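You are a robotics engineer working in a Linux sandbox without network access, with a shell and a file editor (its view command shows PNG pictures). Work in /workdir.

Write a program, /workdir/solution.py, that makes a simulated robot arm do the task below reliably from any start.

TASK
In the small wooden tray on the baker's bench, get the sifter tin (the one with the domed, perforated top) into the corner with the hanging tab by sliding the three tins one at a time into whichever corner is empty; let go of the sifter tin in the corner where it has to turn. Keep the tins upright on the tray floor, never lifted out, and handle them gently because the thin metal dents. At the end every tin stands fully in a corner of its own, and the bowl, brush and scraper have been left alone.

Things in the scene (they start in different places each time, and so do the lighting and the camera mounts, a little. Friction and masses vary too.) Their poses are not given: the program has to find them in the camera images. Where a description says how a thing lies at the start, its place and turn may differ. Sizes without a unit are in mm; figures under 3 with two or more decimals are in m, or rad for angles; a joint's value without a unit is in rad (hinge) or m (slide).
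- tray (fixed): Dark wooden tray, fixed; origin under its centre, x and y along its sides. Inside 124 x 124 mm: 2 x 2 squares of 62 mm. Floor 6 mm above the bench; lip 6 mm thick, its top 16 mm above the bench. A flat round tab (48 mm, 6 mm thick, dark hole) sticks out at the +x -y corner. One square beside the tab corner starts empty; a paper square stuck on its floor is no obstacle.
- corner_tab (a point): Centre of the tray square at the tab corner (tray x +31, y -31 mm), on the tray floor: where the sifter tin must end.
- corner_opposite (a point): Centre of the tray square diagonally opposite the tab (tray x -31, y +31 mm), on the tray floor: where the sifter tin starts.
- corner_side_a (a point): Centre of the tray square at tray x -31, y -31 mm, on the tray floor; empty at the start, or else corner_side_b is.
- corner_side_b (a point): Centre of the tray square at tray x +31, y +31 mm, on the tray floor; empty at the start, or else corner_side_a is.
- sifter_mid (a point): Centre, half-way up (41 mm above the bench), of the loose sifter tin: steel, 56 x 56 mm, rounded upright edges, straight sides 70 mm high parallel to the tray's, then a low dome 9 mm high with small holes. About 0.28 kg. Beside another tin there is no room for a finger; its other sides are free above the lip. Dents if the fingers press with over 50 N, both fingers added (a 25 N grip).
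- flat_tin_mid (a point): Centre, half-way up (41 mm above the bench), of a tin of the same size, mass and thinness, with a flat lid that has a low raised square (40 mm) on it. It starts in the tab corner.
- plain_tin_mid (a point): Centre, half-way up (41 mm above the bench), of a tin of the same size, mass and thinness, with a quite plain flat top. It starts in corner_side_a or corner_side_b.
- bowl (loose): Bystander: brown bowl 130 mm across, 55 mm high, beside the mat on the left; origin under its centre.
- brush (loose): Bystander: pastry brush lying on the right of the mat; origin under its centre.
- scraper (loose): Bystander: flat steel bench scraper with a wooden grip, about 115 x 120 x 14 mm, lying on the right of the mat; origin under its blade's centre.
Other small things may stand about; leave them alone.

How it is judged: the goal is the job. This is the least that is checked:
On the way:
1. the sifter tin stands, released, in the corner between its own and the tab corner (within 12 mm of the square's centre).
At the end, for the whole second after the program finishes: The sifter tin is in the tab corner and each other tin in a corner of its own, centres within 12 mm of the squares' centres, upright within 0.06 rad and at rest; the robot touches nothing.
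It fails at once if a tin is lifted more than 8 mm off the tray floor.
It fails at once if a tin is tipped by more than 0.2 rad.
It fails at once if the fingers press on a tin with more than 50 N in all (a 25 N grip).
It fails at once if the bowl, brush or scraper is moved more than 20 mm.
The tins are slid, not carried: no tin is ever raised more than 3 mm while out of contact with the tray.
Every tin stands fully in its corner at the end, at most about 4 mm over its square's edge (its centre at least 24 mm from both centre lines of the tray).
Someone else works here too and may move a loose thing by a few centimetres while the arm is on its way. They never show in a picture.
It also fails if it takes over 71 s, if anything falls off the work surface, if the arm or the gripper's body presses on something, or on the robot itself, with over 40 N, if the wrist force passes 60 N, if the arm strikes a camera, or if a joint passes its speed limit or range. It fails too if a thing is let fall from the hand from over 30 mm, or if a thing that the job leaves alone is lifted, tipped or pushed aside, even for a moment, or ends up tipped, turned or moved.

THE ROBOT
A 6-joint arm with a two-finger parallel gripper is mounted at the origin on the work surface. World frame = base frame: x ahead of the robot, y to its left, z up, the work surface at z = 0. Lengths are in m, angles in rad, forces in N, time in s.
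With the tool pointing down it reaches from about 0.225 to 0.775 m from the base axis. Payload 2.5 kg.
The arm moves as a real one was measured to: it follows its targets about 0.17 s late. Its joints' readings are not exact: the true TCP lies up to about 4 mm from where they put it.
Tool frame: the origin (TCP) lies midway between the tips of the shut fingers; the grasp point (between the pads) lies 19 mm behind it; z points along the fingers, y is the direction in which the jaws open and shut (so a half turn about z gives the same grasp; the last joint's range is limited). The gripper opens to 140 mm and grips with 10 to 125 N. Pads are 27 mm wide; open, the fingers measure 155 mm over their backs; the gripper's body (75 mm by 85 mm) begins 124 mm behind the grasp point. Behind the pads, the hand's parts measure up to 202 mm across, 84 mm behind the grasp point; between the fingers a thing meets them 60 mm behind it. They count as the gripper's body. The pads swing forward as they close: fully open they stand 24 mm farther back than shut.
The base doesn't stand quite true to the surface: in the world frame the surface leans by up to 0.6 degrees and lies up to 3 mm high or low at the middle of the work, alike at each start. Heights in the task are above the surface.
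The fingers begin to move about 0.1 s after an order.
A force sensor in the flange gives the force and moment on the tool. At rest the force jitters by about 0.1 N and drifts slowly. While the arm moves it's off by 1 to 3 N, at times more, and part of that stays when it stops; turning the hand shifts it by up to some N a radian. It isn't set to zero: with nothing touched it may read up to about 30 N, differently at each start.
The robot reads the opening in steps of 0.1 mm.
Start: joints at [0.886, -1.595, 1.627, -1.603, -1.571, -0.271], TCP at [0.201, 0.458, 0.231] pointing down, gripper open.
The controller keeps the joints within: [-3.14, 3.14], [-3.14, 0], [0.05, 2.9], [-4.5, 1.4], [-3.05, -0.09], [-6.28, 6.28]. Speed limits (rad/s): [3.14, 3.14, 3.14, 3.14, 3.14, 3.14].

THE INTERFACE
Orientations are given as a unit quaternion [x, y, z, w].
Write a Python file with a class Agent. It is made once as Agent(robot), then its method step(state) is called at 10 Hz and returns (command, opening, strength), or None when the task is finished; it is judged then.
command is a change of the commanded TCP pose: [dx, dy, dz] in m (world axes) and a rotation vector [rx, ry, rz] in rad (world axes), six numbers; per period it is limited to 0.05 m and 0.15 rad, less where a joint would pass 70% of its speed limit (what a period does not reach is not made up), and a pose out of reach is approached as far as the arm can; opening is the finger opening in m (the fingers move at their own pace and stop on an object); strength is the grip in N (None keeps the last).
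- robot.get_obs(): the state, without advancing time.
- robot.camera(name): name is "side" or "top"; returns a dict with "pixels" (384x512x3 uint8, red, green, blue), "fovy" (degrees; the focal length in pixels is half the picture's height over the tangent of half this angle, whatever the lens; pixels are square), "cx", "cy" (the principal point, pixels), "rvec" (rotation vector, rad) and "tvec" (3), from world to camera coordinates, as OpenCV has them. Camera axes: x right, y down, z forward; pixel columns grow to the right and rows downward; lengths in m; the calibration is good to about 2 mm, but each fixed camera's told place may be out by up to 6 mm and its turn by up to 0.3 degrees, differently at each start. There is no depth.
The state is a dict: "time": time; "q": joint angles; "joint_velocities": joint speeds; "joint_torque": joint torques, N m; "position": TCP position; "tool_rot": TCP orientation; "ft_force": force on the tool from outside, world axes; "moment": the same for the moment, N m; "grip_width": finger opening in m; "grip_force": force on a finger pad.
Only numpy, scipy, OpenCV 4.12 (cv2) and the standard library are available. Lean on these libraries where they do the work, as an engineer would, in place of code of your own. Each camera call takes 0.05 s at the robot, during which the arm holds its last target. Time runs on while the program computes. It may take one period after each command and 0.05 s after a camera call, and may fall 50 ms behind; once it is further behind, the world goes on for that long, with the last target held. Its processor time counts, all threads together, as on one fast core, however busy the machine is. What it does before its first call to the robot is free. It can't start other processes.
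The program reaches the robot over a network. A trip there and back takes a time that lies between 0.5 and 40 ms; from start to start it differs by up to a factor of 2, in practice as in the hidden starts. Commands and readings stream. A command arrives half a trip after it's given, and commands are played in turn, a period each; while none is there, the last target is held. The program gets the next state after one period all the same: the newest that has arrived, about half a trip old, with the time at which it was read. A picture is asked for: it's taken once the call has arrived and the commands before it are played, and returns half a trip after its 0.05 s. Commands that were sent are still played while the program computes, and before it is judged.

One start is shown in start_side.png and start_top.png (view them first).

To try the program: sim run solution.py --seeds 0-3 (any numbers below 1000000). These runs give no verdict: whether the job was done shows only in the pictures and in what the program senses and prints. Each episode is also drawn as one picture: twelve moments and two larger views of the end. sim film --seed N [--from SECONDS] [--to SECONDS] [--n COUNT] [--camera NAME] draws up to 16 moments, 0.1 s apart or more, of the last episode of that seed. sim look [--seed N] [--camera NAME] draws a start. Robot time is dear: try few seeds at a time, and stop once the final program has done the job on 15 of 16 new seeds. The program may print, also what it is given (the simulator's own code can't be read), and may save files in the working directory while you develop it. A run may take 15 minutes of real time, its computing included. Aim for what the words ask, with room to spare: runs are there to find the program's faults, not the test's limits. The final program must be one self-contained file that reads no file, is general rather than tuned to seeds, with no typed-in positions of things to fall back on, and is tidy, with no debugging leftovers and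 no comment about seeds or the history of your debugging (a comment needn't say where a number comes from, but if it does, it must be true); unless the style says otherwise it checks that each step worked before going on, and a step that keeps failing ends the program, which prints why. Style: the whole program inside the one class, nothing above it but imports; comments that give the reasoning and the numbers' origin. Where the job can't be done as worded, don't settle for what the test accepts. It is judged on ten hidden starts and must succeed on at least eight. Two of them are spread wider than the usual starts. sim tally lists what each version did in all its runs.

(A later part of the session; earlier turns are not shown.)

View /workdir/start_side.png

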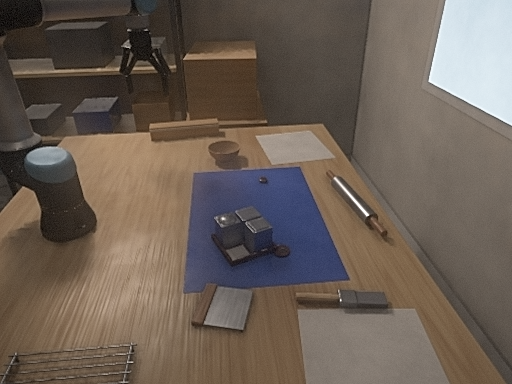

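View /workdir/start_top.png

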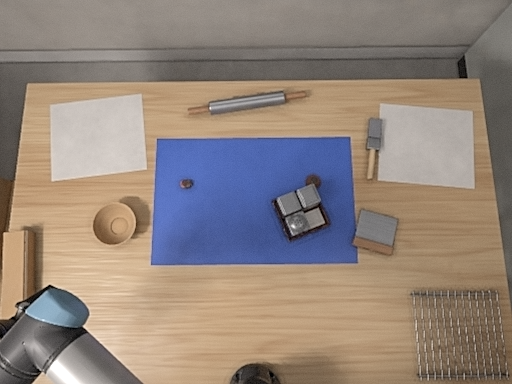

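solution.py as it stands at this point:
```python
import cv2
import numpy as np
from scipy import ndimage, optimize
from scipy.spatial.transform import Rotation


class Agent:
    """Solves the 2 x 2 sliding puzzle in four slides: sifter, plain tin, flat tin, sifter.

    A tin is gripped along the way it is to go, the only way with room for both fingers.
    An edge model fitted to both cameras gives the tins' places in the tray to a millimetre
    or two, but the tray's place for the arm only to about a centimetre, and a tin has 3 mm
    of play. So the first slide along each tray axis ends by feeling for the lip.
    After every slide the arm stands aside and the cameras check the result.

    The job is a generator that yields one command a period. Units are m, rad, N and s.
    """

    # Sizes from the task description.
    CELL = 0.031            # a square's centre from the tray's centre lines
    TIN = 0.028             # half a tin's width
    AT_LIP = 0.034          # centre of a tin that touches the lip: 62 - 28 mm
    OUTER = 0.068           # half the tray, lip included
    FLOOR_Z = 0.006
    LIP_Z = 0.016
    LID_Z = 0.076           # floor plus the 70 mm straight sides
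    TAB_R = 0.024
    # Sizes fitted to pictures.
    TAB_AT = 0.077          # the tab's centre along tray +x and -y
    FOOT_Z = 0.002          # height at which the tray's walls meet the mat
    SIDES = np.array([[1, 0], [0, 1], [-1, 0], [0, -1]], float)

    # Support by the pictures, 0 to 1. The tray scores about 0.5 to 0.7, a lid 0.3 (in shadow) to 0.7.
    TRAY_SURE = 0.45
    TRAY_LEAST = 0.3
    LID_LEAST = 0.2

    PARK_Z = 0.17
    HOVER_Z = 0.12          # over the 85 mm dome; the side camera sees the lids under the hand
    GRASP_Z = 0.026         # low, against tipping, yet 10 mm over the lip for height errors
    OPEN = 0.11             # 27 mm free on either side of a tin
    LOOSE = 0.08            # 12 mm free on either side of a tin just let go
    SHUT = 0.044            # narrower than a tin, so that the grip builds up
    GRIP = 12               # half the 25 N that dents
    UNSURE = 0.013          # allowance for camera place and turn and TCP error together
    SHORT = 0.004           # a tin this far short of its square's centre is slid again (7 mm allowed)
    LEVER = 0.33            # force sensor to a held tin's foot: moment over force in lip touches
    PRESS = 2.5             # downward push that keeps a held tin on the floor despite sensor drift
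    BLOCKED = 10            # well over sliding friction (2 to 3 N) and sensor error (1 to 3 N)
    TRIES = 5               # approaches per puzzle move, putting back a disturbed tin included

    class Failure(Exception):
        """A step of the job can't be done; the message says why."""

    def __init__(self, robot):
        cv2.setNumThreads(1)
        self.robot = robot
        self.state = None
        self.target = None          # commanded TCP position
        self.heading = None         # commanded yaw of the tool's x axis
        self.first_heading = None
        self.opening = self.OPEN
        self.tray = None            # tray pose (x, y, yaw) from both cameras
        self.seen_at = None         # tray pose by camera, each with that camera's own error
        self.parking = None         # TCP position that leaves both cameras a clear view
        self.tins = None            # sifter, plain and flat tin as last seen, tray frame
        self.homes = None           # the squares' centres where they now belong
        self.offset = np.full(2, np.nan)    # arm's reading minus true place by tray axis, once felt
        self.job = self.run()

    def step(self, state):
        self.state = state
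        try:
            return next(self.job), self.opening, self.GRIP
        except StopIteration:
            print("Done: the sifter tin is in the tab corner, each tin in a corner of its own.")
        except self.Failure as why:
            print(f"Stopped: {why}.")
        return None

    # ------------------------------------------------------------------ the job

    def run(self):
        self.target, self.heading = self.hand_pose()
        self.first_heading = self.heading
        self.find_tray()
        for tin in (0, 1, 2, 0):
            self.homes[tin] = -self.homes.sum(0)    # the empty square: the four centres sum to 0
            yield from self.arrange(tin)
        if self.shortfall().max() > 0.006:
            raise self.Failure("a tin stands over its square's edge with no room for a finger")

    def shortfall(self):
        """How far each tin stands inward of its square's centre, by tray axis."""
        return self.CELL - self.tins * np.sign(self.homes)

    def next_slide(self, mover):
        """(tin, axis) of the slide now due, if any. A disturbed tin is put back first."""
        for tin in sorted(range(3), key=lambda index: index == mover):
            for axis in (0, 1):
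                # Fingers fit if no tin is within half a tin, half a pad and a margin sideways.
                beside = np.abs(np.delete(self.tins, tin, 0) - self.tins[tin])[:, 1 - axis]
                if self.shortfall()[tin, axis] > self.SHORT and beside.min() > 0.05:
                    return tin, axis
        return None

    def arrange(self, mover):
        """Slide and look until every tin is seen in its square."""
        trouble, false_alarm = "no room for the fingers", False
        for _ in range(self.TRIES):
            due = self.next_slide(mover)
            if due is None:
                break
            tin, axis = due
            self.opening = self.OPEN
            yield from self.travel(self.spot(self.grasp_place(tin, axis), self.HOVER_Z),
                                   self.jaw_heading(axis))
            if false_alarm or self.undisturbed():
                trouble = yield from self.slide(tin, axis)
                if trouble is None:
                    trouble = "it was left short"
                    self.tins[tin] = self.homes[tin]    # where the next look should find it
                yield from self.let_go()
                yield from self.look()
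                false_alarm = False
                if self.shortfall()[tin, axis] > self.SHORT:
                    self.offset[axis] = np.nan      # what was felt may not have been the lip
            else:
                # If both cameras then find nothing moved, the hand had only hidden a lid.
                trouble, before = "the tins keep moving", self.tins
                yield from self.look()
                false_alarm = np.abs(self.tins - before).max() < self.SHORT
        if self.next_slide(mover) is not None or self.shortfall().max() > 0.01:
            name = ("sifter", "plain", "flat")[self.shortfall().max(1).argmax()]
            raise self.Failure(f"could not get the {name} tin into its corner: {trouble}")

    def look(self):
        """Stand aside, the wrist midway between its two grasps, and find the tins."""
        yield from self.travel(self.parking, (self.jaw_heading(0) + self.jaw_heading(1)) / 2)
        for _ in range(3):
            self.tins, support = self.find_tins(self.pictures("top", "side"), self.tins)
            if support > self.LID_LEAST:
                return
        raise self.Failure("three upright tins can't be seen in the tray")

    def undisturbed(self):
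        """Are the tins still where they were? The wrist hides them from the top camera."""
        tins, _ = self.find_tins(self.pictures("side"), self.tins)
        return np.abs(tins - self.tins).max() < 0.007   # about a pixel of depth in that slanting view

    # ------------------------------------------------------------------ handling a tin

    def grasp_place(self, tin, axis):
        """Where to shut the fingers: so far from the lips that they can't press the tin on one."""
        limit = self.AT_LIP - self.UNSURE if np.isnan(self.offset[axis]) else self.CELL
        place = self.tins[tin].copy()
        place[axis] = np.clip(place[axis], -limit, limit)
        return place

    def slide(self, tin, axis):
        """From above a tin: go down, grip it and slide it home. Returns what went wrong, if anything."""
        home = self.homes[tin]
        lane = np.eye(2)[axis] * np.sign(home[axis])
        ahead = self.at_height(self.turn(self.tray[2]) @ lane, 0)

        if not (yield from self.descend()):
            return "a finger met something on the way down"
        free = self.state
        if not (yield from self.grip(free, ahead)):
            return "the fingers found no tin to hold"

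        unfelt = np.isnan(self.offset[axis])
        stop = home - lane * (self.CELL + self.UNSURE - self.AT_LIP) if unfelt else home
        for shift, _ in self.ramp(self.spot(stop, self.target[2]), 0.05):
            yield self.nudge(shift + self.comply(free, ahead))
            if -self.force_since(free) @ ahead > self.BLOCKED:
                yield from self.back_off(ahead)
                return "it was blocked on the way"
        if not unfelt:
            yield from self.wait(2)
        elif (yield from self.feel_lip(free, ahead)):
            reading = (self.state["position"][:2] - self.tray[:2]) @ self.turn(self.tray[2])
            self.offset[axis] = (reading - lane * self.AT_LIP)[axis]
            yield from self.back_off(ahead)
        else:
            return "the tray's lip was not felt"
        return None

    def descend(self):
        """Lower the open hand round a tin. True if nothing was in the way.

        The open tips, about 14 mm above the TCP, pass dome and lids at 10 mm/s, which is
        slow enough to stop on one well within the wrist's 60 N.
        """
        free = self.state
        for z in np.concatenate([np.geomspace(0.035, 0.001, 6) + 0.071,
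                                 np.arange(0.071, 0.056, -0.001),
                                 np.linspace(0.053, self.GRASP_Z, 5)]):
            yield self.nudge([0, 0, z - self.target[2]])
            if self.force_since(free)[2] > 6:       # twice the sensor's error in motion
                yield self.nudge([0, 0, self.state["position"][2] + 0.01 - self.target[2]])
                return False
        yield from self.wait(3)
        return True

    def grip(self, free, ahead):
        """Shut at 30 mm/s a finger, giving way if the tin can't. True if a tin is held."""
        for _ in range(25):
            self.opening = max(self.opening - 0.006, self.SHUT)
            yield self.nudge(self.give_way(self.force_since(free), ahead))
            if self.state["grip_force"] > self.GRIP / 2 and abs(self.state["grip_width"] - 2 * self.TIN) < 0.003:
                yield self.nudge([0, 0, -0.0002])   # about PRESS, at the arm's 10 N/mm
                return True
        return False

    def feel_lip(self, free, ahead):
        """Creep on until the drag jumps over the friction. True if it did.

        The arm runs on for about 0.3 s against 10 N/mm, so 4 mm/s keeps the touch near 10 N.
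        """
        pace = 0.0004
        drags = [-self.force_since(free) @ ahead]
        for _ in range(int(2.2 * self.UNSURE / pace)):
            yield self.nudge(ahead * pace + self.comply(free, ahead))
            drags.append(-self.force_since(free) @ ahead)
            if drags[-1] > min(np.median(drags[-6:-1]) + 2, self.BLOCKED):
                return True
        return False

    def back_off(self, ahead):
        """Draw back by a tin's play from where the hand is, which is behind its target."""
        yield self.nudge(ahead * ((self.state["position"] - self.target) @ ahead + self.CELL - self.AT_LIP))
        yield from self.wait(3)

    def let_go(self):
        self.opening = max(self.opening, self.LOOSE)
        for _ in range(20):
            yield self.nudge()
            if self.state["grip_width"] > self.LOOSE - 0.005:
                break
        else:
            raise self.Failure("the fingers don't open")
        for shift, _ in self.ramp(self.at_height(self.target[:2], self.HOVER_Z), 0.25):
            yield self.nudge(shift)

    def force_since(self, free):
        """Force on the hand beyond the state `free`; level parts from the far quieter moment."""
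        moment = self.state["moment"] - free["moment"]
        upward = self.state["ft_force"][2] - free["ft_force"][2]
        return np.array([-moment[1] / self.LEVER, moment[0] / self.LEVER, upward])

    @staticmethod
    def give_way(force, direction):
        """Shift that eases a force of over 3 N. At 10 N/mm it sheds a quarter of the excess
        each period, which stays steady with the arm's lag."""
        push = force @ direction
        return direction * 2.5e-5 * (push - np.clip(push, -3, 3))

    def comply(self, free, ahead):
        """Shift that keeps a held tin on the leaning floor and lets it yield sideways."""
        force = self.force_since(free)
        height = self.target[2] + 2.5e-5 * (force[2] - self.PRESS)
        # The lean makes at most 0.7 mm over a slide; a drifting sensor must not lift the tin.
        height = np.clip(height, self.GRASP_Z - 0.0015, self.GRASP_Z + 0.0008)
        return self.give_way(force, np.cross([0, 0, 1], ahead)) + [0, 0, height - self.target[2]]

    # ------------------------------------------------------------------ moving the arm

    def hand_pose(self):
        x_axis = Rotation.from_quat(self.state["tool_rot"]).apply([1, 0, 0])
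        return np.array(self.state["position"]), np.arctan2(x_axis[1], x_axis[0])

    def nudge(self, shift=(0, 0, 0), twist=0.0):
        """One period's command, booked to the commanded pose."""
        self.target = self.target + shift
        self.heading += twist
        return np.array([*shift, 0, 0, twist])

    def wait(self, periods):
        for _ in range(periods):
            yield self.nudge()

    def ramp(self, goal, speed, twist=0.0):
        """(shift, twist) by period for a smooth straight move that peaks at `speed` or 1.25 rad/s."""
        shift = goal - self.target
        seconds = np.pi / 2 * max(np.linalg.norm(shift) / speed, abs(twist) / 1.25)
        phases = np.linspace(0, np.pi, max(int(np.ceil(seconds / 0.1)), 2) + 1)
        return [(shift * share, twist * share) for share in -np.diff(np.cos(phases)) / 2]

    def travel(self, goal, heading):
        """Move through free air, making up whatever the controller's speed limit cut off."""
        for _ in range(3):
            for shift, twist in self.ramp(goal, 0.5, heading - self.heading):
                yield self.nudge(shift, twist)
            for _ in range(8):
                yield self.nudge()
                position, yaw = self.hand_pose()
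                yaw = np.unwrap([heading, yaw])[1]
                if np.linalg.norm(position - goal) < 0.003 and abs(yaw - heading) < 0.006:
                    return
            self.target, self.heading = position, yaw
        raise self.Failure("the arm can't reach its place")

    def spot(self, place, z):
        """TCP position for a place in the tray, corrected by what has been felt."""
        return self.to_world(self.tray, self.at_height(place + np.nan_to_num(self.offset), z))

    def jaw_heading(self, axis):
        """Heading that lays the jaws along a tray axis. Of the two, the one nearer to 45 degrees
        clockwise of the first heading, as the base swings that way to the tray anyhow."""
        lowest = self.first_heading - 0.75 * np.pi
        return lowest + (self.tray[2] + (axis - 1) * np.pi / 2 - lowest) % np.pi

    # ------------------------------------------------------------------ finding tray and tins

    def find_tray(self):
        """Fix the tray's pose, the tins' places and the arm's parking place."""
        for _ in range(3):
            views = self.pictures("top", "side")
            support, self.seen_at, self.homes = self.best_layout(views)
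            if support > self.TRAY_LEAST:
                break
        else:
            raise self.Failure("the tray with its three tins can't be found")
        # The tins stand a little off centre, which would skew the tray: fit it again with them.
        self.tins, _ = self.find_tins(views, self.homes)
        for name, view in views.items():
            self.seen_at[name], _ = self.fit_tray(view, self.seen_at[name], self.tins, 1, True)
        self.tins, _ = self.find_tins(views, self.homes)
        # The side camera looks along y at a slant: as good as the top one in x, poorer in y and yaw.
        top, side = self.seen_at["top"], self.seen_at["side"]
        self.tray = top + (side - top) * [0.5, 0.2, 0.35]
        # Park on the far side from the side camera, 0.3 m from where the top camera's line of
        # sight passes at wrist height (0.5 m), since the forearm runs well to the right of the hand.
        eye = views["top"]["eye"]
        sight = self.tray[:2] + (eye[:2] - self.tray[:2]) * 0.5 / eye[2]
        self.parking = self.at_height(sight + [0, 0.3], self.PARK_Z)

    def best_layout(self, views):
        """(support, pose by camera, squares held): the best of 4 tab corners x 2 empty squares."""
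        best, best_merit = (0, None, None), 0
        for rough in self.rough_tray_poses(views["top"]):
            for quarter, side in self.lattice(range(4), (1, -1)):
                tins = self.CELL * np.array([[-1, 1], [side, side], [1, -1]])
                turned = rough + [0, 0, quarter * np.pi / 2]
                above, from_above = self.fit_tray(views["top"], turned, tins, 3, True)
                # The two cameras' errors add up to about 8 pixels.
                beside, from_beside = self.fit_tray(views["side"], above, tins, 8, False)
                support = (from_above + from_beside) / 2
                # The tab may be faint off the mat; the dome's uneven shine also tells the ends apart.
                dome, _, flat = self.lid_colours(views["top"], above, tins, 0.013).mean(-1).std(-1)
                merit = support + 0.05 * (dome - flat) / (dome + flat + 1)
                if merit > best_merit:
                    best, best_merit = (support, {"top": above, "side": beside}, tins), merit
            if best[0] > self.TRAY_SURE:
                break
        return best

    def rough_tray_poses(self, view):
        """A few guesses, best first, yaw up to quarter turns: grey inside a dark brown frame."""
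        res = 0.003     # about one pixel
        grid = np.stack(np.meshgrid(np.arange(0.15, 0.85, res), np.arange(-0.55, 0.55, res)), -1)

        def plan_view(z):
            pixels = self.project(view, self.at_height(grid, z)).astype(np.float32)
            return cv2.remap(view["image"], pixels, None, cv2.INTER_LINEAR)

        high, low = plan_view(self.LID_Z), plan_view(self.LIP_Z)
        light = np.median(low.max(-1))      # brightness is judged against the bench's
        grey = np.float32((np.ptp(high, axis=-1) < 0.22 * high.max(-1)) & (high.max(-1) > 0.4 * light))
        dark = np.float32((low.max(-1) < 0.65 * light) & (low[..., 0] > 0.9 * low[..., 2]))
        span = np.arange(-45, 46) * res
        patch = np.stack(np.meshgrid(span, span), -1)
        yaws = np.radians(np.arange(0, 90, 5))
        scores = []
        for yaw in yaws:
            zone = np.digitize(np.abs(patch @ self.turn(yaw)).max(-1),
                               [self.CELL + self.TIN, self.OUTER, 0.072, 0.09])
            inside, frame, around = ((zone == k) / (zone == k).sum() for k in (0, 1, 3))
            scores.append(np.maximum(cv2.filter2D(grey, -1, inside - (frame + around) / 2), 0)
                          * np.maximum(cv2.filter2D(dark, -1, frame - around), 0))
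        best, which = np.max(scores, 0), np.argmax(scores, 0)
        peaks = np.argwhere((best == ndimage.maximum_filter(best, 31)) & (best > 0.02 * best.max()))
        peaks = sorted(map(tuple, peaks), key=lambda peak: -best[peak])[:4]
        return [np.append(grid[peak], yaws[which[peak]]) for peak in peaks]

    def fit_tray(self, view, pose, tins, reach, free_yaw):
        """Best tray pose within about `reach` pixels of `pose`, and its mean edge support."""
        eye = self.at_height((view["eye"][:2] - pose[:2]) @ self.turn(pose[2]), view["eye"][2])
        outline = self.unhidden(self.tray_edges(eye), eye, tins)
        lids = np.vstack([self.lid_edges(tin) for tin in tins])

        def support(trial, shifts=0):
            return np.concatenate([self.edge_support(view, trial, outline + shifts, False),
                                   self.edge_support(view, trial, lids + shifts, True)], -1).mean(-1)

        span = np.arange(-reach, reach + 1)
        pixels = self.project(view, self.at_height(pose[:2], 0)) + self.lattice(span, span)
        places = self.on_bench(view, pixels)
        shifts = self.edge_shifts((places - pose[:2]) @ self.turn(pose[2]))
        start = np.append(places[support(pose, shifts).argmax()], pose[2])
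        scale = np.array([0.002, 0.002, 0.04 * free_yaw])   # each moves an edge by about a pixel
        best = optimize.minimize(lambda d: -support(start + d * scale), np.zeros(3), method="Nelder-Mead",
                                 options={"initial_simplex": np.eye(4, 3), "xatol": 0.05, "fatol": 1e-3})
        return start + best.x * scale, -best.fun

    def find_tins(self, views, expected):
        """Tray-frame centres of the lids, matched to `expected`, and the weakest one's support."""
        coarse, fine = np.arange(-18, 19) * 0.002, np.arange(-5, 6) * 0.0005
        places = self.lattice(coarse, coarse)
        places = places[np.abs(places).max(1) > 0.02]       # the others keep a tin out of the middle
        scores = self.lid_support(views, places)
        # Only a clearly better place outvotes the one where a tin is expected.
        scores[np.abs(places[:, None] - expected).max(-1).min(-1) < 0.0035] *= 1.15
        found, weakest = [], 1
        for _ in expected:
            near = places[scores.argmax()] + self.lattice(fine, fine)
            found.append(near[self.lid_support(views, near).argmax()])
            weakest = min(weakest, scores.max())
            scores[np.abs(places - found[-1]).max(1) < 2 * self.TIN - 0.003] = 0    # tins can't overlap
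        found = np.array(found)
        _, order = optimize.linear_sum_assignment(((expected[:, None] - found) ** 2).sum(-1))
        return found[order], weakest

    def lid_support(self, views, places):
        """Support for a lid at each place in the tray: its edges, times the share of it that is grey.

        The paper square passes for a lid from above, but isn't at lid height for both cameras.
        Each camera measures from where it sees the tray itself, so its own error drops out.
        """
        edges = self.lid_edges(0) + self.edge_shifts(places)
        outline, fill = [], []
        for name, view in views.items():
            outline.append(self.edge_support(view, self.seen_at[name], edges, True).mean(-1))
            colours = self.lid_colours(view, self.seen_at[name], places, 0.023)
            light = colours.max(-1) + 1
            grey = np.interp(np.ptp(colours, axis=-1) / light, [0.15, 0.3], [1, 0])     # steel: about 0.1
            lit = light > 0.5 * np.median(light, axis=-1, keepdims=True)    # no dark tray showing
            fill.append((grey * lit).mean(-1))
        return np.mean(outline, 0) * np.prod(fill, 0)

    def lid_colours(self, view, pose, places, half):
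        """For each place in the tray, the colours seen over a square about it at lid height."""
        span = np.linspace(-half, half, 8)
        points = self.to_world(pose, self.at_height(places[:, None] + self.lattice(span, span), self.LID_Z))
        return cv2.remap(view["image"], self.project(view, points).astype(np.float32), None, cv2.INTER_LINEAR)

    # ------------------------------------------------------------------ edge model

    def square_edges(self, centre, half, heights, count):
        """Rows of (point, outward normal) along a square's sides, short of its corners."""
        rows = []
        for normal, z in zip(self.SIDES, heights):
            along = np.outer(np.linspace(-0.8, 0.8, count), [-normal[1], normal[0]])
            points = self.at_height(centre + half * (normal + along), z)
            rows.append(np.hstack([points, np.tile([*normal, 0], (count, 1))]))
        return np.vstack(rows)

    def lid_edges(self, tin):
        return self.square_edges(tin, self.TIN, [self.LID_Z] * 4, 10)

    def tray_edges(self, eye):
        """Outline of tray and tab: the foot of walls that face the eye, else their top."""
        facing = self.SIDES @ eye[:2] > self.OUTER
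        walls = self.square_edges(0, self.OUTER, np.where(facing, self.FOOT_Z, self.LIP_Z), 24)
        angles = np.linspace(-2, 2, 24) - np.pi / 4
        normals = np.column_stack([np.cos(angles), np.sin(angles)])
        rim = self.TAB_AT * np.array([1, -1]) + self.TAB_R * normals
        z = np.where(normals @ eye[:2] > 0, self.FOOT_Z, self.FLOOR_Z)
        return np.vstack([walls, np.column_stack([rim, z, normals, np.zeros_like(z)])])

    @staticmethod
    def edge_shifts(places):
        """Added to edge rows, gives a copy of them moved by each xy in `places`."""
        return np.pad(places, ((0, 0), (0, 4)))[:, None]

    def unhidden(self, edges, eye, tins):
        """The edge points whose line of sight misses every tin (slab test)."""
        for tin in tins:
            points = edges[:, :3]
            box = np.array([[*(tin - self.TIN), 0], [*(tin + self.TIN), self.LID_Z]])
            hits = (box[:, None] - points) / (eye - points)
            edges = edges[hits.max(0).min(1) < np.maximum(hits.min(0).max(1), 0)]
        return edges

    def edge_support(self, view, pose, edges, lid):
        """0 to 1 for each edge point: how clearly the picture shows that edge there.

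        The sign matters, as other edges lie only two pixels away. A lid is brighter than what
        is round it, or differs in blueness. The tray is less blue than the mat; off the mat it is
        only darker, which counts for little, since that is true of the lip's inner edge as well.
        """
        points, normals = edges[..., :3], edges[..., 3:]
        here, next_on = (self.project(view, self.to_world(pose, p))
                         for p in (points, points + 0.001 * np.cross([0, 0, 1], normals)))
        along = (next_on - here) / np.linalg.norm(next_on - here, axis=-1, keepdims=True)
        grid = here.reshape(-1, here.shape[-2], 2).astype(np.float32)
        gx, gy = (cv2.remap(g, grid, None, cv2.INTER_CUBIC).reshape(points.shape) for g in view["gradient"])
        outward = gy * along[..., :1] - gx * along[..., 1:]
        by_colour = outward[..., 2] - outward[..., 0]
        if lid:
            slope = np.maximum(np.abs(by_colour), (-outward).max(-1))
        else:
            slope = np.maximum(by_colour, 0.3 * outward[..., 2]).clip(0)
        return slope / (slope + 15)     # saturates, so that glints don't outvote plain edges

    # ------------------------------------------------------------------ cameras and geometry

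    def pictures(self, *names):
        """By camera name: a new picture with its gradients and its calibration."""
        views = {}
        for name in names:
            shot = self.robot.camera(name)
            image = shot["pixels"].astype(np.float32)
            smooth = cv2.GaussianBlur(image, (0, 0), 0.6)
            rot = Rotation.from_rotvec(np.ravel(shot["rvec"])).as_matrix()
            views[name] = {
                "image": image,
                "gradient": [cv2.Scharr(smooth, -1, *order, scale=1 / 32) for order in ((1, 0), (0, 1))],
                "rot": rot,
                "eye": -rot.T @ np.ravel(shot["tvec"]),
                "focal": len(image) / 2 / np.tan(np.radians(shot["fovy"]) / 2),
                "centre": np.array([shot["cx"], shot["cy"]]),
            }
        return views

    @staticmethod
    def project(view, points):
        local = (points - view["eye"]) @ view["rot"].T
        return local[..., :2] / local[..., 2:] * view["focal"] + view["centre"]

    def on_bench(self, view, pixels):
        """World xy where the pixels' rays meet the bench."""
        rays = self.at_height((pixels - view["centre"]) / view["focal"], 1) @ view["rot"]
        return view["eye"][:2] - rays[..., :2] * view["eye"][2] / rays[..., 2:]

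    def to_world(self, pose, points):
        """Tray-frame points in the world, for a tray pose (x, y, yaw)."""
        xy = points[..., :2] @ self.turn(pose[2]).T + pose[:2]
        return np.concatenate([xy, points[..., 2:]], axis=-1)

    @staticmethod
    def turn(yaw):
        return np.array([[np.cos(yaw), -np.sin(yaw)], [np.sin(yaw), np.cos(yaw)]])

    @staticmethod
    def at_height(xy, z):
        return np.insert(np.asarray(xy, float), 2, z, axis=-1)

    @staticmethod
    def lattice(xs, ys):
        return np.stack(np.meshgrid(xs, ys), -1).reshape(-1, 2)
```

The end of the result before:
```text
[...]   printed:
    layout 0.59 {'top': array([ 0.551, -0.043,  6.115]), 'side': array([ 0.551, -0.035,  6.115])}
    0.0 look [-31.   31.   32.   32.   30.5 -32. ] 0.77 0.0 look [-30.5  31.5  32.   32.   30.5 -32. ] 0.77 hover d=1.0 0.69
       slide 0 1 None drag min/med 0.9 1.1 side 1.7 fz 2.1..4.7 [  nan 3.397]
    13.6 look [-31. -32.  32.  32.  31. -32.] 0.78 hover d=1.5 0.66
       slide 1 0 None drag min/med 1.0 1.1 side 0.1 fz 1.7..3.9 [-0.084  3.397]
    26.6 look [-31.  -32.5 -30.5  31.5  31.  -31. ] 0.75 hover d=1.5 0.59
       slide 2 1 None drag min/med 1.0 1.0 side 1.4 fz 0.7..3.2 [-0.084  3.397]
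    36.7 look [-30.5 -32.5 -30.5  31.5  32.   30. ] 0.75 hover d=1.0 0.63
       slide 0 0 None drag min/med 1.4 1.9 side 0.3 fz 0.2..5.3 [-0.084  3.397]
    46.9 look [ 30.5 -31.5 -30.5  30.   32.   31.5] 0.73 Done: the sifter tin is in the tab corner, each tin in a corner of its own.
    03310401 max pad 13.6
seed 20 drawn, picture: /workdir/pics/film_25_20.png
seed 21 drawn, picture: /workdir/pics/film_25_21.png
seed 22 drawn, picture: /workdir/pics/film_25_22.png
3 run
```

```bash
cd /workdir; sed -i 's/UNSURE = 0.013/UNSURE = 0.015/; s/sliding friction (2 to 3 N)/sliding friction (1 to 2 N)/; s/a lid 0.3 (in shadow) to 0.7/a lid 0.3 (in shadow) to 0.8/; s/np.arange(0.071, 0.056, -0.001)/np.linspace(0.071, 0.057, 15)/' solution.py; sed -n 1,255p solution.py; sim run solution.py --seeds 100-107
```

```text
import cv2
import numpy as np
from scipy import ndimage, optimize
from scipy.spatial.transform import Rotation


class Agent:
    """Solves the 2 x 2 sliding puzzle in four slides: sifter, plain tin, flat tin, sifter.

    A tin is gripped along the way it is to go, the only way with room for both fingers.
    An edge model fitted to both cameras gives the tins' places in the tray to a millimetre
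    or two, but the tray's place for the arm only to about a centimetre, and a tin has 3 mm
    of play. So the first slide along each tray axis ends by feeling for the lip.
    After every slide the arm stands aside and the cameras check the result.

    The job is a generator that yields one command a period. Units are m, rad, N and s.
    """

    # Sizes from the task description.
    CELL = 0.031            # a square's centre from the tray's centre lines
    TIN = 0.028             # half a tin's width
    AT_LIP = 0.034          # centre of a tin that touches the lip: 62 - 28 mm
    OUTER = 0.068           # half the tray, lip included
    FLOOR_Z = 0.006
    LIP_Z = 0.016
    LID_Z = 0.076           # floor plus the 70 mm straight sides
    TAB_R = 0.024
    # Sizes fitted to pictures.
    TAB_AT = 0.077          # the tab's centre along tray +x and -y
    FOOT_Z = 0.002          # height at which the tray's walls meet the mat
    SIDES = np.array([[1, 0], [0, 1], [-1, 0], [0, -1]], float)

    # Support by the pictures, 0 to 1. The tray scores about 0.5 to 0.7, a lid 0.3 (in shadow) to 0.8.
    TRAY_SURE = 0.45
    TRAY_LEAST = 0.3
    LID_LEAST = 0.2

    PARK_Z = 0.17
    HOVER_Z = 0.12          # over the 85 mm dome; the side camera sees the lids under the hand
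    GRASP_Z = 0.026         # low, against tipping, yet 10 mm over the lip for height errors
    OPEN = 0.11             # 27 mm free on either side of a tin
    LOOSE = 0.08            # 12 mm free on either side of a tin just let go
    SHUT = 0.044            # narrower than a tin, so that the grip builds up
    GRIP = 12               # half the 25 N that dents
    UNSURE = 0.015          # allowance for camera place and turn and TCP error together
    SHORT = 0.004           # a tin this far short of its square's centre is slid again (7 mm allowed)
    LEVER = 0.33            # force sensor to a held tin's foot: moment over force in lip touches
    PRESS = 2.5             # downward push that keeps a held tin on the floor despite sensor drift
    BLOCKED = 10            # well over sliding friction (1 to 2 N) and sensor error (1 to 3 N)
    TRIES = 5               # approaches per puzzle move, putting back a disturbed tin included

    class Failure(Exception):
        """A step of the job can't be done; the message says why."""

    def __init__(self, robot):
        cv2.setNumThreads(1)
        self.robot = robot
        self.state = None
        self.target = None          # commanded TCP position
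        self.heading = None         # commanded yaw of the tool's x axis
        self.first_heading = None
        self.opening = self.OPEN
        self.tray = None            # tray pose (x, y, yaw) from both cameras
        self.seen_at = None         # tray pose by camera, each with that camera's own error
        self.parking = None         # TCP position that leaves both cameras a clear view
        self.tins = None            # sifter, plain and flat tin as last seen, tray frame
        self.homes = None           # the squares' centres where they now belong
        self.offset = np.full(2, np.nan)    # arm's reading minus true place by tray axis, once felt
        self.job = self.run()

    def step(self, state):
        self.state = state
        try:
            return next(self.job), self.opening, self.GRIP
        except StopIteration:
            print("Done: the sifter tin is in the tab corner, each tin in a corner of its own.")
        except self.Failure as why:
            print(f"Stopped: {why}.")
        return None

    # ------------------------------------------------------------------ the job

    def run(self):
        self.target, self.heading = self.hand_pose()
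        self.first_heading = self.heading
        self.find_tray()
        for tin in (0, 1, 2, 0):
            self.homes[tin] = -self.homes.sum(0)    # the empty square: the four centres sum to 0
            yield from self.arrange(tin)
        if self.shortfall().max() > 0.006:
            raise self.Failure("a tin stands over its square's edge with no room for a finger")

    def shortfall(self):
        """How far each tin stands inward of its square's centre, by tray axis."""
        return self.CELL - self.tins * np.sign(self.homes)

    def next_slide(self, mover):
        """(tin, axis) of the slide now due, if any. A disturbed tin is put back first."""
        for tin in sorted(range(3), key=lambda index: index == mover):
            for axis in (0, 1):
                # Fingers fit if no tin is within half a tin, half a pad and a margin sideways.
                beside = np.abs(np.delete(self.tins, tin, 0) - self.tins[tin])[:, 1 - axis]
                if self.shortfall()[tin, axis] > self.SHORT and beside.min() > 0.05:
                    return tin, axis
        return None

    def arrange(self, mover):
        """Slide and look until every tin is seen in its square."""
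        trouble, false_alarm = "no room for the fingers", False
        for _ in range(self.TRIES):
            due = self.next_slide(mover)
            if due is None:
                break
            tin, axis = due
            self.opening = self.OPEN
            yield from self.travel(self.spot(self.grasp_place(tin, axis), self.HOVER_Z),
                                   self.jaw_heading(axis))
            if false_alarm or self.undisturbed():
                trouble = yield from self.slide(tin, axis)
                if trouble is None:
                    trouble = "it was left short"
                    self.tins[tin] = self.homes[tin]    # where the next look should find it
                yield from self.let_go()
                yield from self.look()
                false_alarm = False
                if self.shortfall()[tin, axis] > self.SHORT:
                    self.offset[axis] = np.nan      # what was felt may not have been the lip
            else:
                # If both cameras then find nothing moved, the hand had only hidden a lid.
                trouble, before = "the tins keep moving", self.tins
                yield from self.look()
                false_alarm = np.abs(self.tins - before).max() < self.SHORT
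        if self.next_slide(mover) is not None or self.shortfall().max() > 0.01:
            name = ("sifter", "plain", "flat")[self.shortfall().max(1).argmax()]
            raise self.Failure(f"could not get the {name} tin into its corner: {trouble}")

    def look(self):
        """Stand aside, the wrist midway between its two grasps, and find the tins."""
        yield from self.travel(self.parking, (self.jaw_heading(0) + self.jaw_heading(1)) / 2)
        for _ in range(3):
            self.tins, support = self.find_tins(self.pictures("top", "side"), self.tins)
            if support > self.LID_LEAST:
                return
        raise self.Failure("three upright tins can't be seen in the tray")

    def undisturbed(self):
        """Are the tins still where they were? The wrist hides them from the top camera."""
        tins, _ = self.find_tins(self.pictures("side"), self.tins)
        return np.abs(tins - self.tins).max() < 0.007   # about a pixel of depth in that slanting view

    # ------------------------------------------------------------------ handling a tin

    def grasp_place(self, tin, axis):
        """Where to shut the fingers: so far from the lips that they can't press the tin on one."""
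        limit = self.AT_LIP - self.UNSURE if np.isnan(self.offset[axis]) else self.CELL
        place = self.tins[tin].copy()
        place[axis] = np.clip(place[axis], -limit, limit)
        return place

    def slide(self, tin, axis):
        """From above a tin: go down, grip it and slide it home. Returns what went wrong, if anything."""
        home = self.homes[tin]
        lane = np.eye(2)[axis] * np.sign(home[axis])
        ahead = self.at_height(self.turn(self.tray[2]) @ lane, 0)

        if not (yield from self.descend()):
            return "a finger met something on the way down"
        free = self.state
        if not (yield from self.grip(free, ahead)):
            return "the fingers found no tin to hold"

        unfelt = np.isnan(self.offset[axis])
        stop = home - lane * (self.CELL + self.UNSURE - self.AT_LIP) if unfelt else home
        for shift, _ in self.ramp(self.spot(stop, self.target[2]), 0.05):
            yield self.nudge(shift + self.comply(free, ahead))
            if -self.force_since(free) @ ahead > self.BLOCKED:
                yield from self.back_off(ahead)
                return "it was blocked on the way"
        if not unfelt:
            yield from self.wait(2)
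        elif (yield from self.feel_lip(free, ahead)):
            reading = (self.state["position"][:2] - self.tray[:2]) @ self.turn(self.tray[2])
            self.offset[axis] = (reading - lane * self.AT_LIP)[axis]
            yield from self.back_off(ahead)
        else:
            return "the tray's lip was not felt"
        return None

    def descend(self):
        """Lower the open hand round a tin. True if nothing was in the way.

        The open tips, about 14 mm above the TCP, pass dome and lids at 10 mm/s, which is
        slow enough to stop on one well within the wrist's 60 N.
        """
        free = self.state
        for z in np.concatenate([np.geomspace(0.035, 0.001, 6) + 0.071,
                                 np.linspace(0.071, 0.057, 15),
                                 np.linspace(0.053, self.GRASP_Z, 5)]):
            yield self.nudge([0, 0, z - self.target[2]])
            if self.force_since(free)[2] > 6:       # twice the sensor's error in motion
                yield self.nudge([0, 0, self.state["position"][2] + 0.01 - self.target[2]])
                return False
        yield from self.wait(3)
        return True

    def grip(self, free, ahead):
        """Shut at 30 mm/s a finger, giving way if the tin can't. True if a tin is held."""
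        for _ in range(25):
            self.opening = max(self.opening - 0.006, self.SHUT)
            yield self.nudge(self.give_way(self.force_since(free), ahead))
            if self.state["grip_force"] > self.GRIP / 2 and abs(self.state["grip_width"] - 2 * self.TIN) < 0.003:
                yield self.nudge([0, 0, -0.0002])   # about PRESS, at the arm's 10 N/mm
                return True
        return False

    def feel_lip(self, free, ahead):
        """Creep on until the drag jumps over the friction. True if it did.

        The arm runs on for about 0.3 s against 10 N/mm, so 4 mm/s keeps the touch near 10 N.
        """
        pace = 0.0004
        drags = [-self.force_since(free) @ ahead]
        for _ in range(int(2.2 * self.UNSURE / pace)):
            yield self.nudge(ahead * pace + self.comply(free, ahead))
            drags.append(-self.force_since(free) @ ahead)
            if drags[-1] > min(np.median(drags[-6:-1]) + 2, self.BLOCKED):
                return True
        return False

    def back_off(self, ahead):
        """Draw back by a tin's play from where the hand is, which is behind its target."""
        yield self.nudge(ahead * ((self.state["position"] - self.target) @ ahead + self.CELL - self.AT_LIP))
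        yield from self.wait(3)

    def let_go(self):
        self.opening = max(self.opening, self.LOOSE)
        for _ in range(20):
            yield self.nudge()
            if self.state["grip_width"] > self.LOOSE - 0.005:
                break
        else:
            raise self.Failure("the fingers don't open")
        for shift, _ in self.ramp(self.at_height(self.target[:2], self.HOVER_Z), 0.25):
            yield self.nudge(shift)

    def force_since(self, free):
        """Force on the hand beyond the state `free`; level parts from the far quieter moment."""
        moment = self.state["moment"] - free["moment"]
        upward = self.state["ft_force"][2] - free["ft_force"][2]
        return np.array([-moment[1] / self.LEVER, moment[0] / self.LEVER, upward])

    @staticmethod
    def give_way(force, direction):
        """Shift that eases a force of over 3 N. At 10 N/mm it sheds a quarter of the excess
        each period, which stays steady with the arm's lag."""
seed 100: ran (46.46 s, 0.54 s of it while the program computed)
  peaks (forces smoothed over 0.04 s; joint_speed as a share of its limit): {'wrist_N': 7.48, 'joint_speed': 0.61}
  printed:
    Done: the sifter tin is in the tab corner, each tin in a corner of its own.
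seed 101: ran (48.88 s, 0.57 s of it while the program computed)
  peaks (forces smoothed over 0.04 s; joint_speed as a share of its limit): {'wrist_N': 6.6, 'joint_speed': 0.63}
  printed:
    Done: the sifter tin is in the tab corner, each tin in a corner of its own.
seed 102: ran (49.74 s, 0.53 s of it while the program computed)
  peaks (forces smoothed over 0.04 s; joint_speed as a share of its limit): {'wrist_N': 6.98, 'joint_speed': 0.6}
  printed:
    Done: the sifter tin is in the tab corner, each tin in a corner of its own.
seed 103: ran (47.78 s, 0.56 s of it while the program computed)
  peaks (forces smoothed over 0.04 s; joint_speed as a share of its limit): {'wrist_N': 6.3, 'joint_speed': 0.67}
  printed:
    Done: the sifter tin is in the tab corner, each tin in a corner of its own.
seed 104: ran (51.53 s, 0.5 s of it while the program computed)
  peaks (forces smoothed over 0.04 s; joint_speed as a share of its limit): {'wrist_N': 7.89, 'joint_speed': 0.65}
  printed:
    Done: the sifter tin is in the tab corner, each tin in a corner of its own.
seed 105: ran (46.44 s, 0.53 s of it while the program computed)
  peaks (forces smoothed over 0.04 s; joint_speed as a share of its limit): {'wrist_N': 7.74, 'joint_speed': 0.67}
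  printed:
    Done: the sifter tin is in the tab corner, each tin in a corner of its own.
seed 106: ran (52.37 s, 0.55 s of it while the program computed)
  peaks (forces smoothed over 0.04 s; joint_speed as a share of its limit): {'wrist_N': 9.3, 'joint_speed': 0.58}
  printed:
    Done: the sifter tin is in the tab corner, each tin in a corner of its own.
seed 107: ran (47.62 s, 0.49 s of it while the program computed)
  peaks (forces smoothed over 0.04 s; joint_speed as a share of its limit): {'wrist_N': 9.94, 'joint_speed': 0.67}
  printed:
    Done: the sifter tin is in the tab corner, each tin in a corner of its own.
seed 100 drawn, picture: /workdir/pics/film_33_100.png
seed 101 drawn, picture: /workdir/pics/film_33_101.png
seed 102 drawn, picture: /workdir/pics/film_33_102.png
seed 103 drawn, picture: /workdir/pics/film_33_103.png
seed 104 drawn, picture: /workdir/pics/film_33_104.png
seed 105 drawn, picture: /workdir/pics/film_33_105.png
seed 106 drawn, picture: /workdir/pics/film_33_106.png
seed 107 drawn, picture: /workdir/pics/film_33_107.png
8 run
```

```bash
cd /workdir; sim run solution.py --seeds 108-115 | grep -v -e printed -e drawn; sim tally; python3 - <<'E'
import cv2,glob,numpy as np
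o=[];b=[]
for s in range(100,116):
    im=cv2.imread(sorted(glob.glob(f'pics/film_*_{s}.png'))[-1])
    c=cv2.resize(im[805:1015,170:440],None,fx=1.85,fy=1.85,interpolation=cv2.INTER_CUBIC);cv2.putText(c,str(s),(5,20),0,.7,(0,255,0),2);o.append(c)
    c=cv2.resize(np.hstack([im[60:215,95:245],im[510:665,995:1145]]),None,fx=1.66,fy=1.66,interpolation=cv2.INTER_CUBIC);cv2.putText(c,str(s),(5,20),0,.7,(0,255,0),2);b.append(c)
for n,x in(('ends',o),('by',b)):cv2.imwrite(n+'.png',np.vstack([np.hstack(x[i:i+4]) for i in range(0,16,4)]))
E
```

View /workdir/ends.png

View /workdir/by.png

```text
seed 108: ran (49.28 s, 0.67 s of it while the program computed)
  peaks (forces smoothed over 0.04 s; joint_speed as a share of its limit): {'wrist_N': 11.93, 'joint_speed': 0.66}
    Done: the sifter tin is in the tab corner, each tin in a corner of its own.
seed 109: ran (51.87 s, 0.65 s of it while the program computed)
  peaks (forces smoothed over 0.04 s; joint_speed as a share of its limit): {'wrist_N': 10.43, 'joint_speed': 0.66}
    Done: the sifter tin is in the tab corner, each tin in a corner of its own.
seed 110: ran (47.74 s, 0.62 s of it while the program computed)
  peaks (forces smoothed over 0.04 s; joint_speed as a share of its limit): {'wrist_N': 7.56, 'joint_speed': 0.63}
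    Done: the sifter tin is in the tab corner, each tin in a corner of its own.
seed 111: ran (51.33 s, 0.61 s of it while the program computed)
  peaks (forces smoothed over 0.04 s; joint_speed as a share of its limit): {'wrist_N': 9.23, 'joint_speed': 0.65}
    Done: the sifter tin is in the tab corner, each tin in a corner of its own.
seed 112: ran (46.53 s, 0.61 s of it while the program computed)
  peaks (forces smoothed over 0.04 s; joint_speed as a share of its limit): {'wrist_N': 9.42, 'joint_speed': 0.63}
    Done: the sifter tin is in the tab corner, each tin in a corner of its own.
seed 113: ran (50.38 s, 0.55 s of it while the program computed)
  peaks (forces smoothed over 0.04 s; joint_speed as a share of its limit): {'wrist_N': 10.13, 'joint_speed': 0.63}
    Done: the sifter tin is in the tab corner, each tin in a corner of its own.
seed 114: ran (53.12 s, 0.59 s of it while the program computed)
  peaks (forces smoothed over 0.04 s; joint_speed as a share of its limit): {'wrist_N': 7.59, 'joint_speed': 0.61}
    Done: the sifter tin is in the tab corner, each tin in a corner of its own.
seed 115: ran (48.13 s, 0.52 s of it while the program computed)
  peaks (forces smoothed over 0.04 s; joint_speed as a share of its limit): {'wrist_N': 6.98, 'joint_speed': 0.66}
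    Done: the sifter tin is in the tab corner, each tin in a corner of its own.
8 run
version 1, grab.py: 12 runs, on seeds 0-11; peak wrist force 0 N, highest fall 0 mm, largest shift of a thing to be left alone 0 mm
version 2, dev.py: 1 runs, on seeds 0; peak wrist force 21 N, highest fall 0 mm, largest shift of a thing to be left alone 0 mm
version 3, dev.py: 4 runs, on seeds 4-7; peak wrist force 11 N, highest fall 0 mm, largest shift of a thing to be left alone 0 mm
version 4, dev.py: 1 runs, on seeds 5; peak wrist force 70 N, highest fall 0 mm, largest shift of a thing to be left alone 0 mm
version 5, dev.py: 1 runs, on seeds 7; peak wrist force 8 N, highest fall 0 mm, largest shift of a thing to be left alone 0 mm
version 6, dev.py: 1 runs, on seeds 5; peak wrist force 8 N, highest fall 0 mm, largest shift of a thing to be left alone 0 mm
version 7, dev.py: 1 runs, on seeds 1; peak wrist force 11 N, highest fall 0 mm, largest shift of a thing to be left alone 0 mm
version 8, dev.py: 4 runs, on seeds 8,20-22; peak wrist force 9 N, highest fall 0 mm, largest shift of a thing to be left alone 0 mm
version 9, solution.py as it stands: 16 runs, on seeds 100-115; peak wrist force 12 N, highest fall 0 mm, largest shift of a thing to be left alone 0 mm
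```

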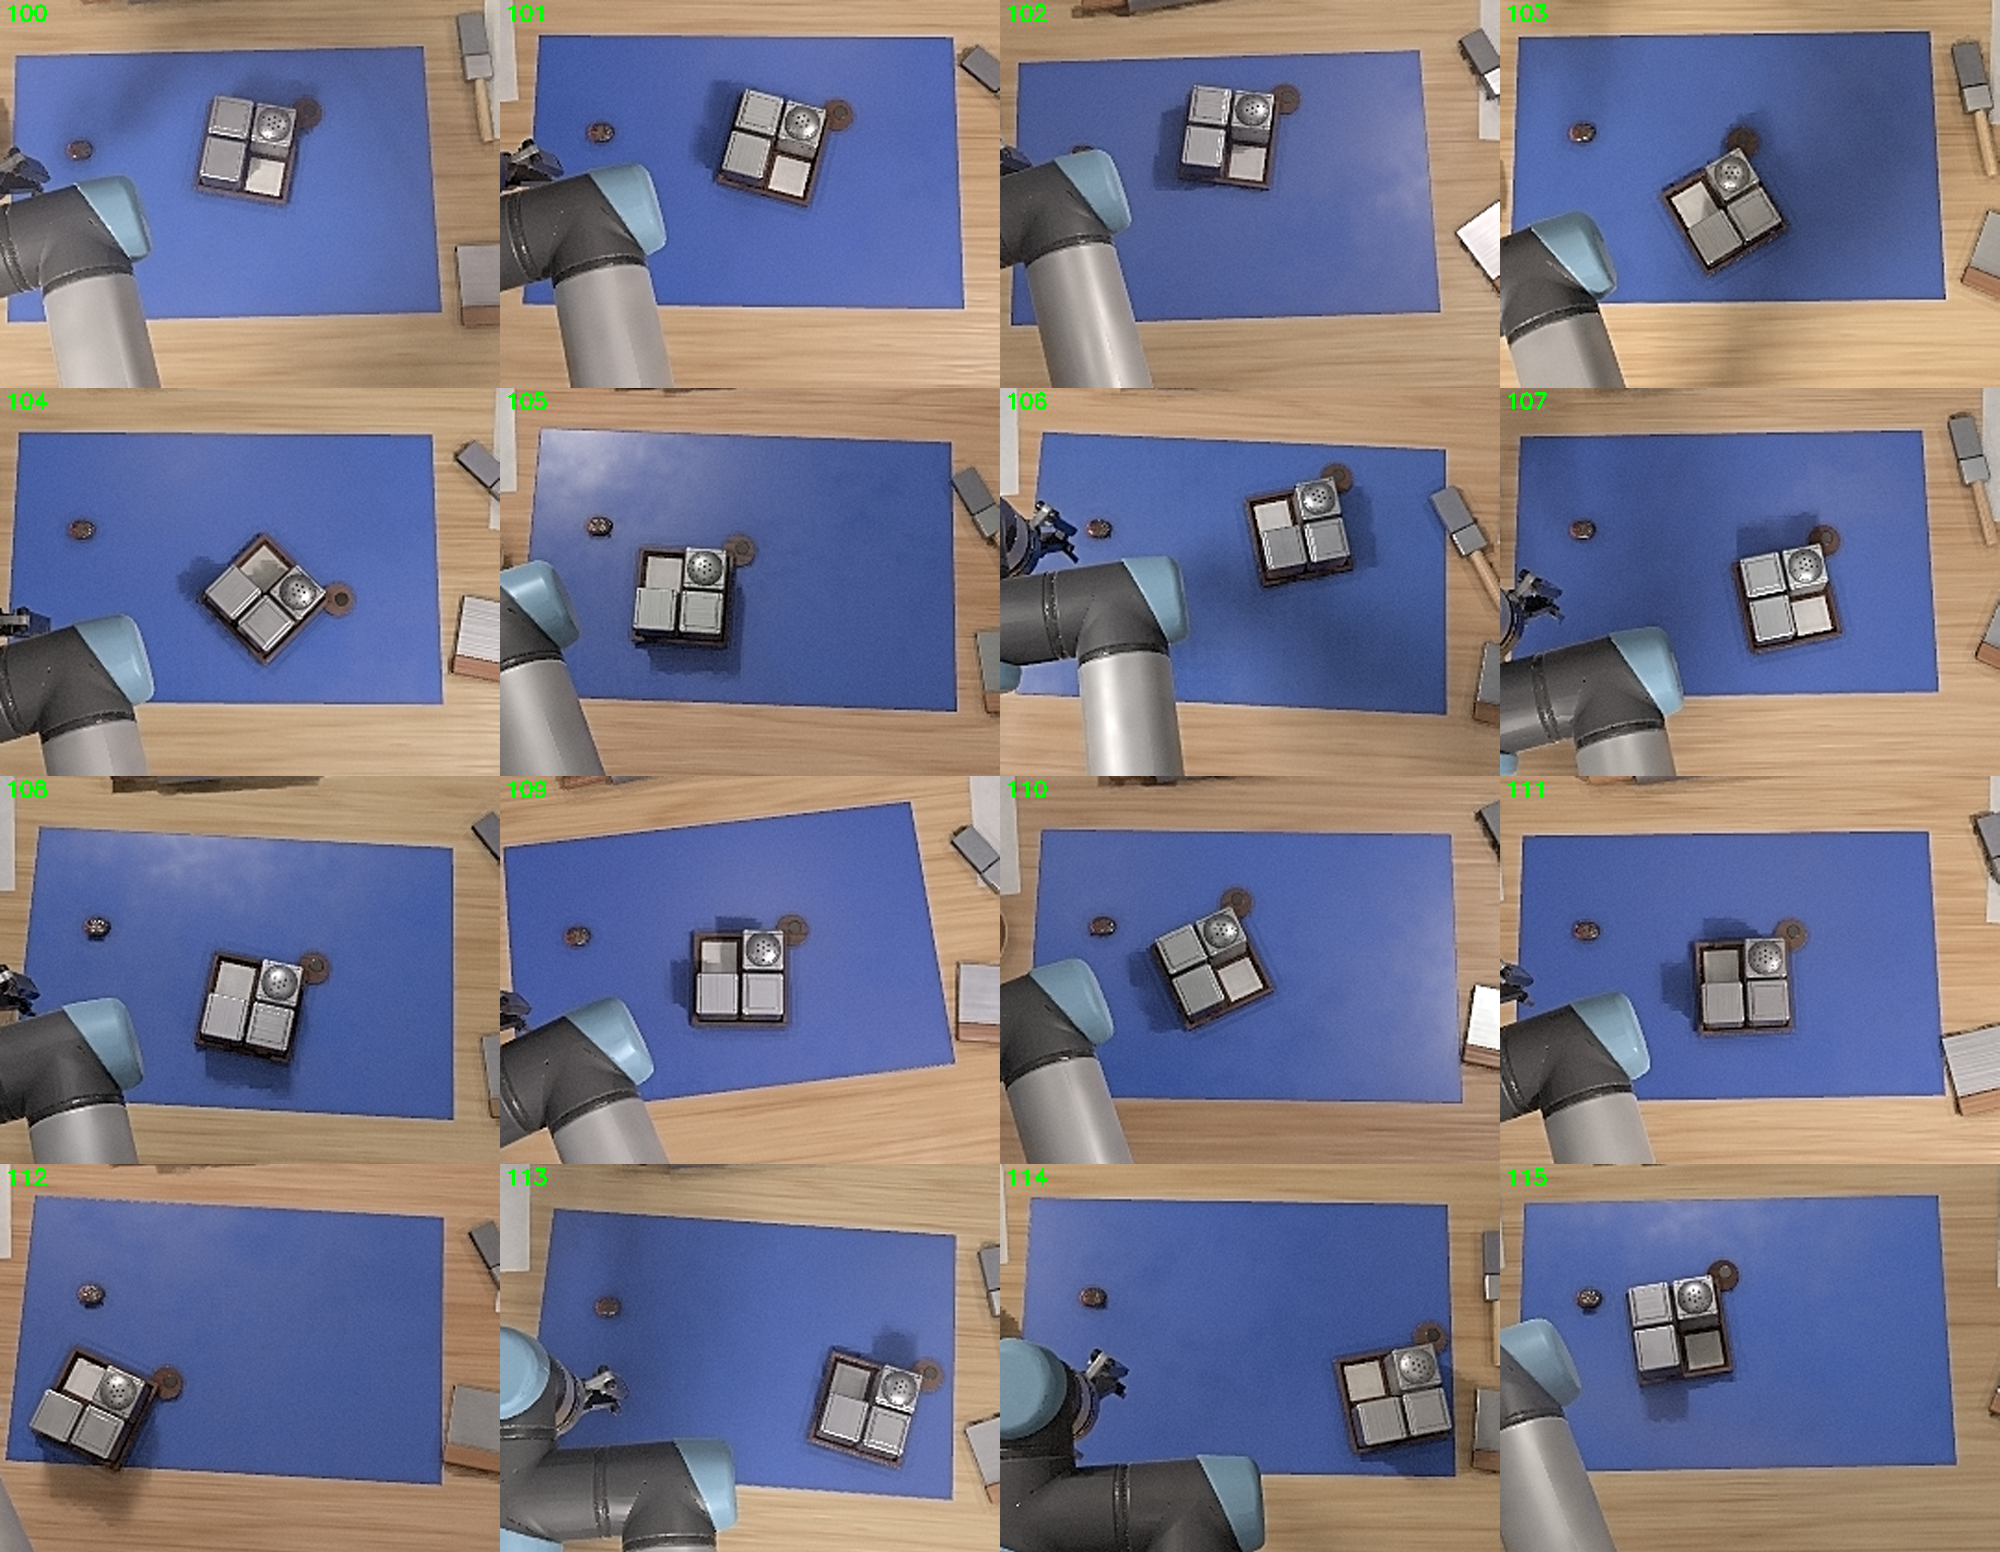

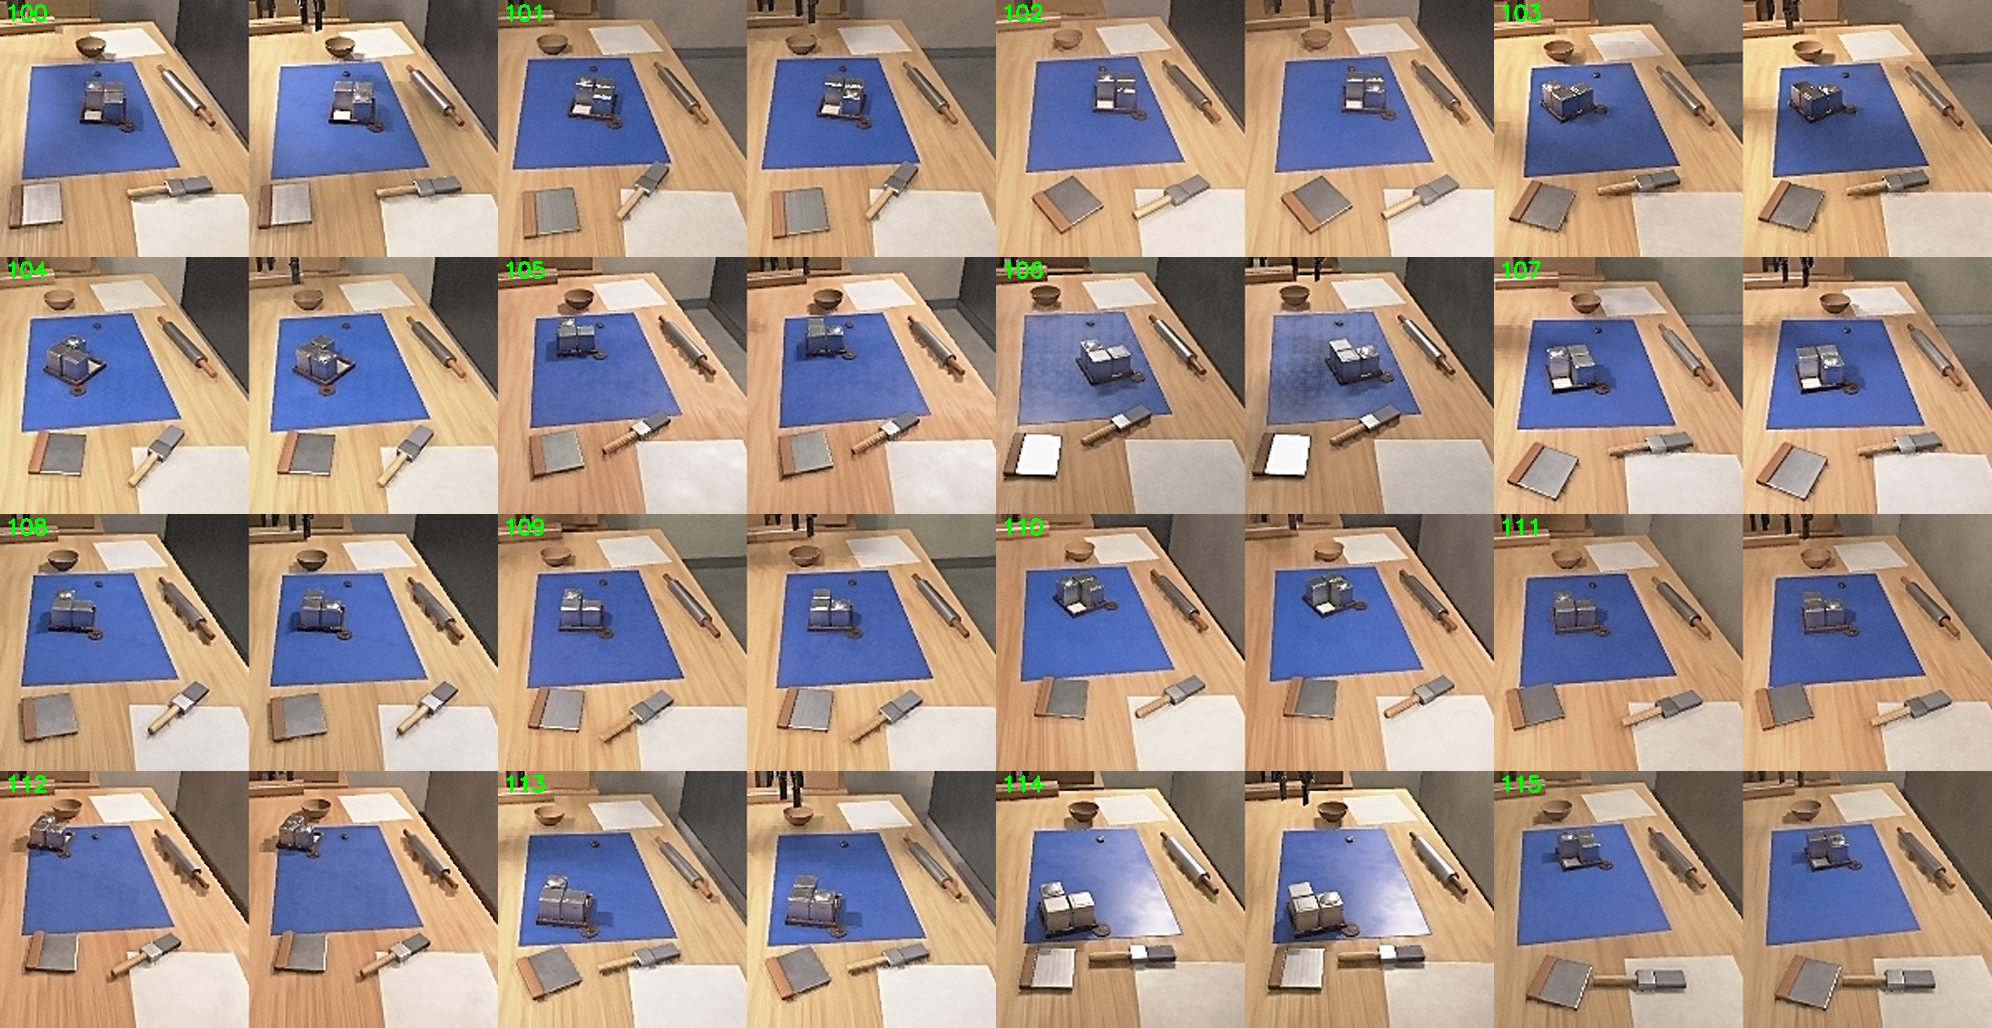

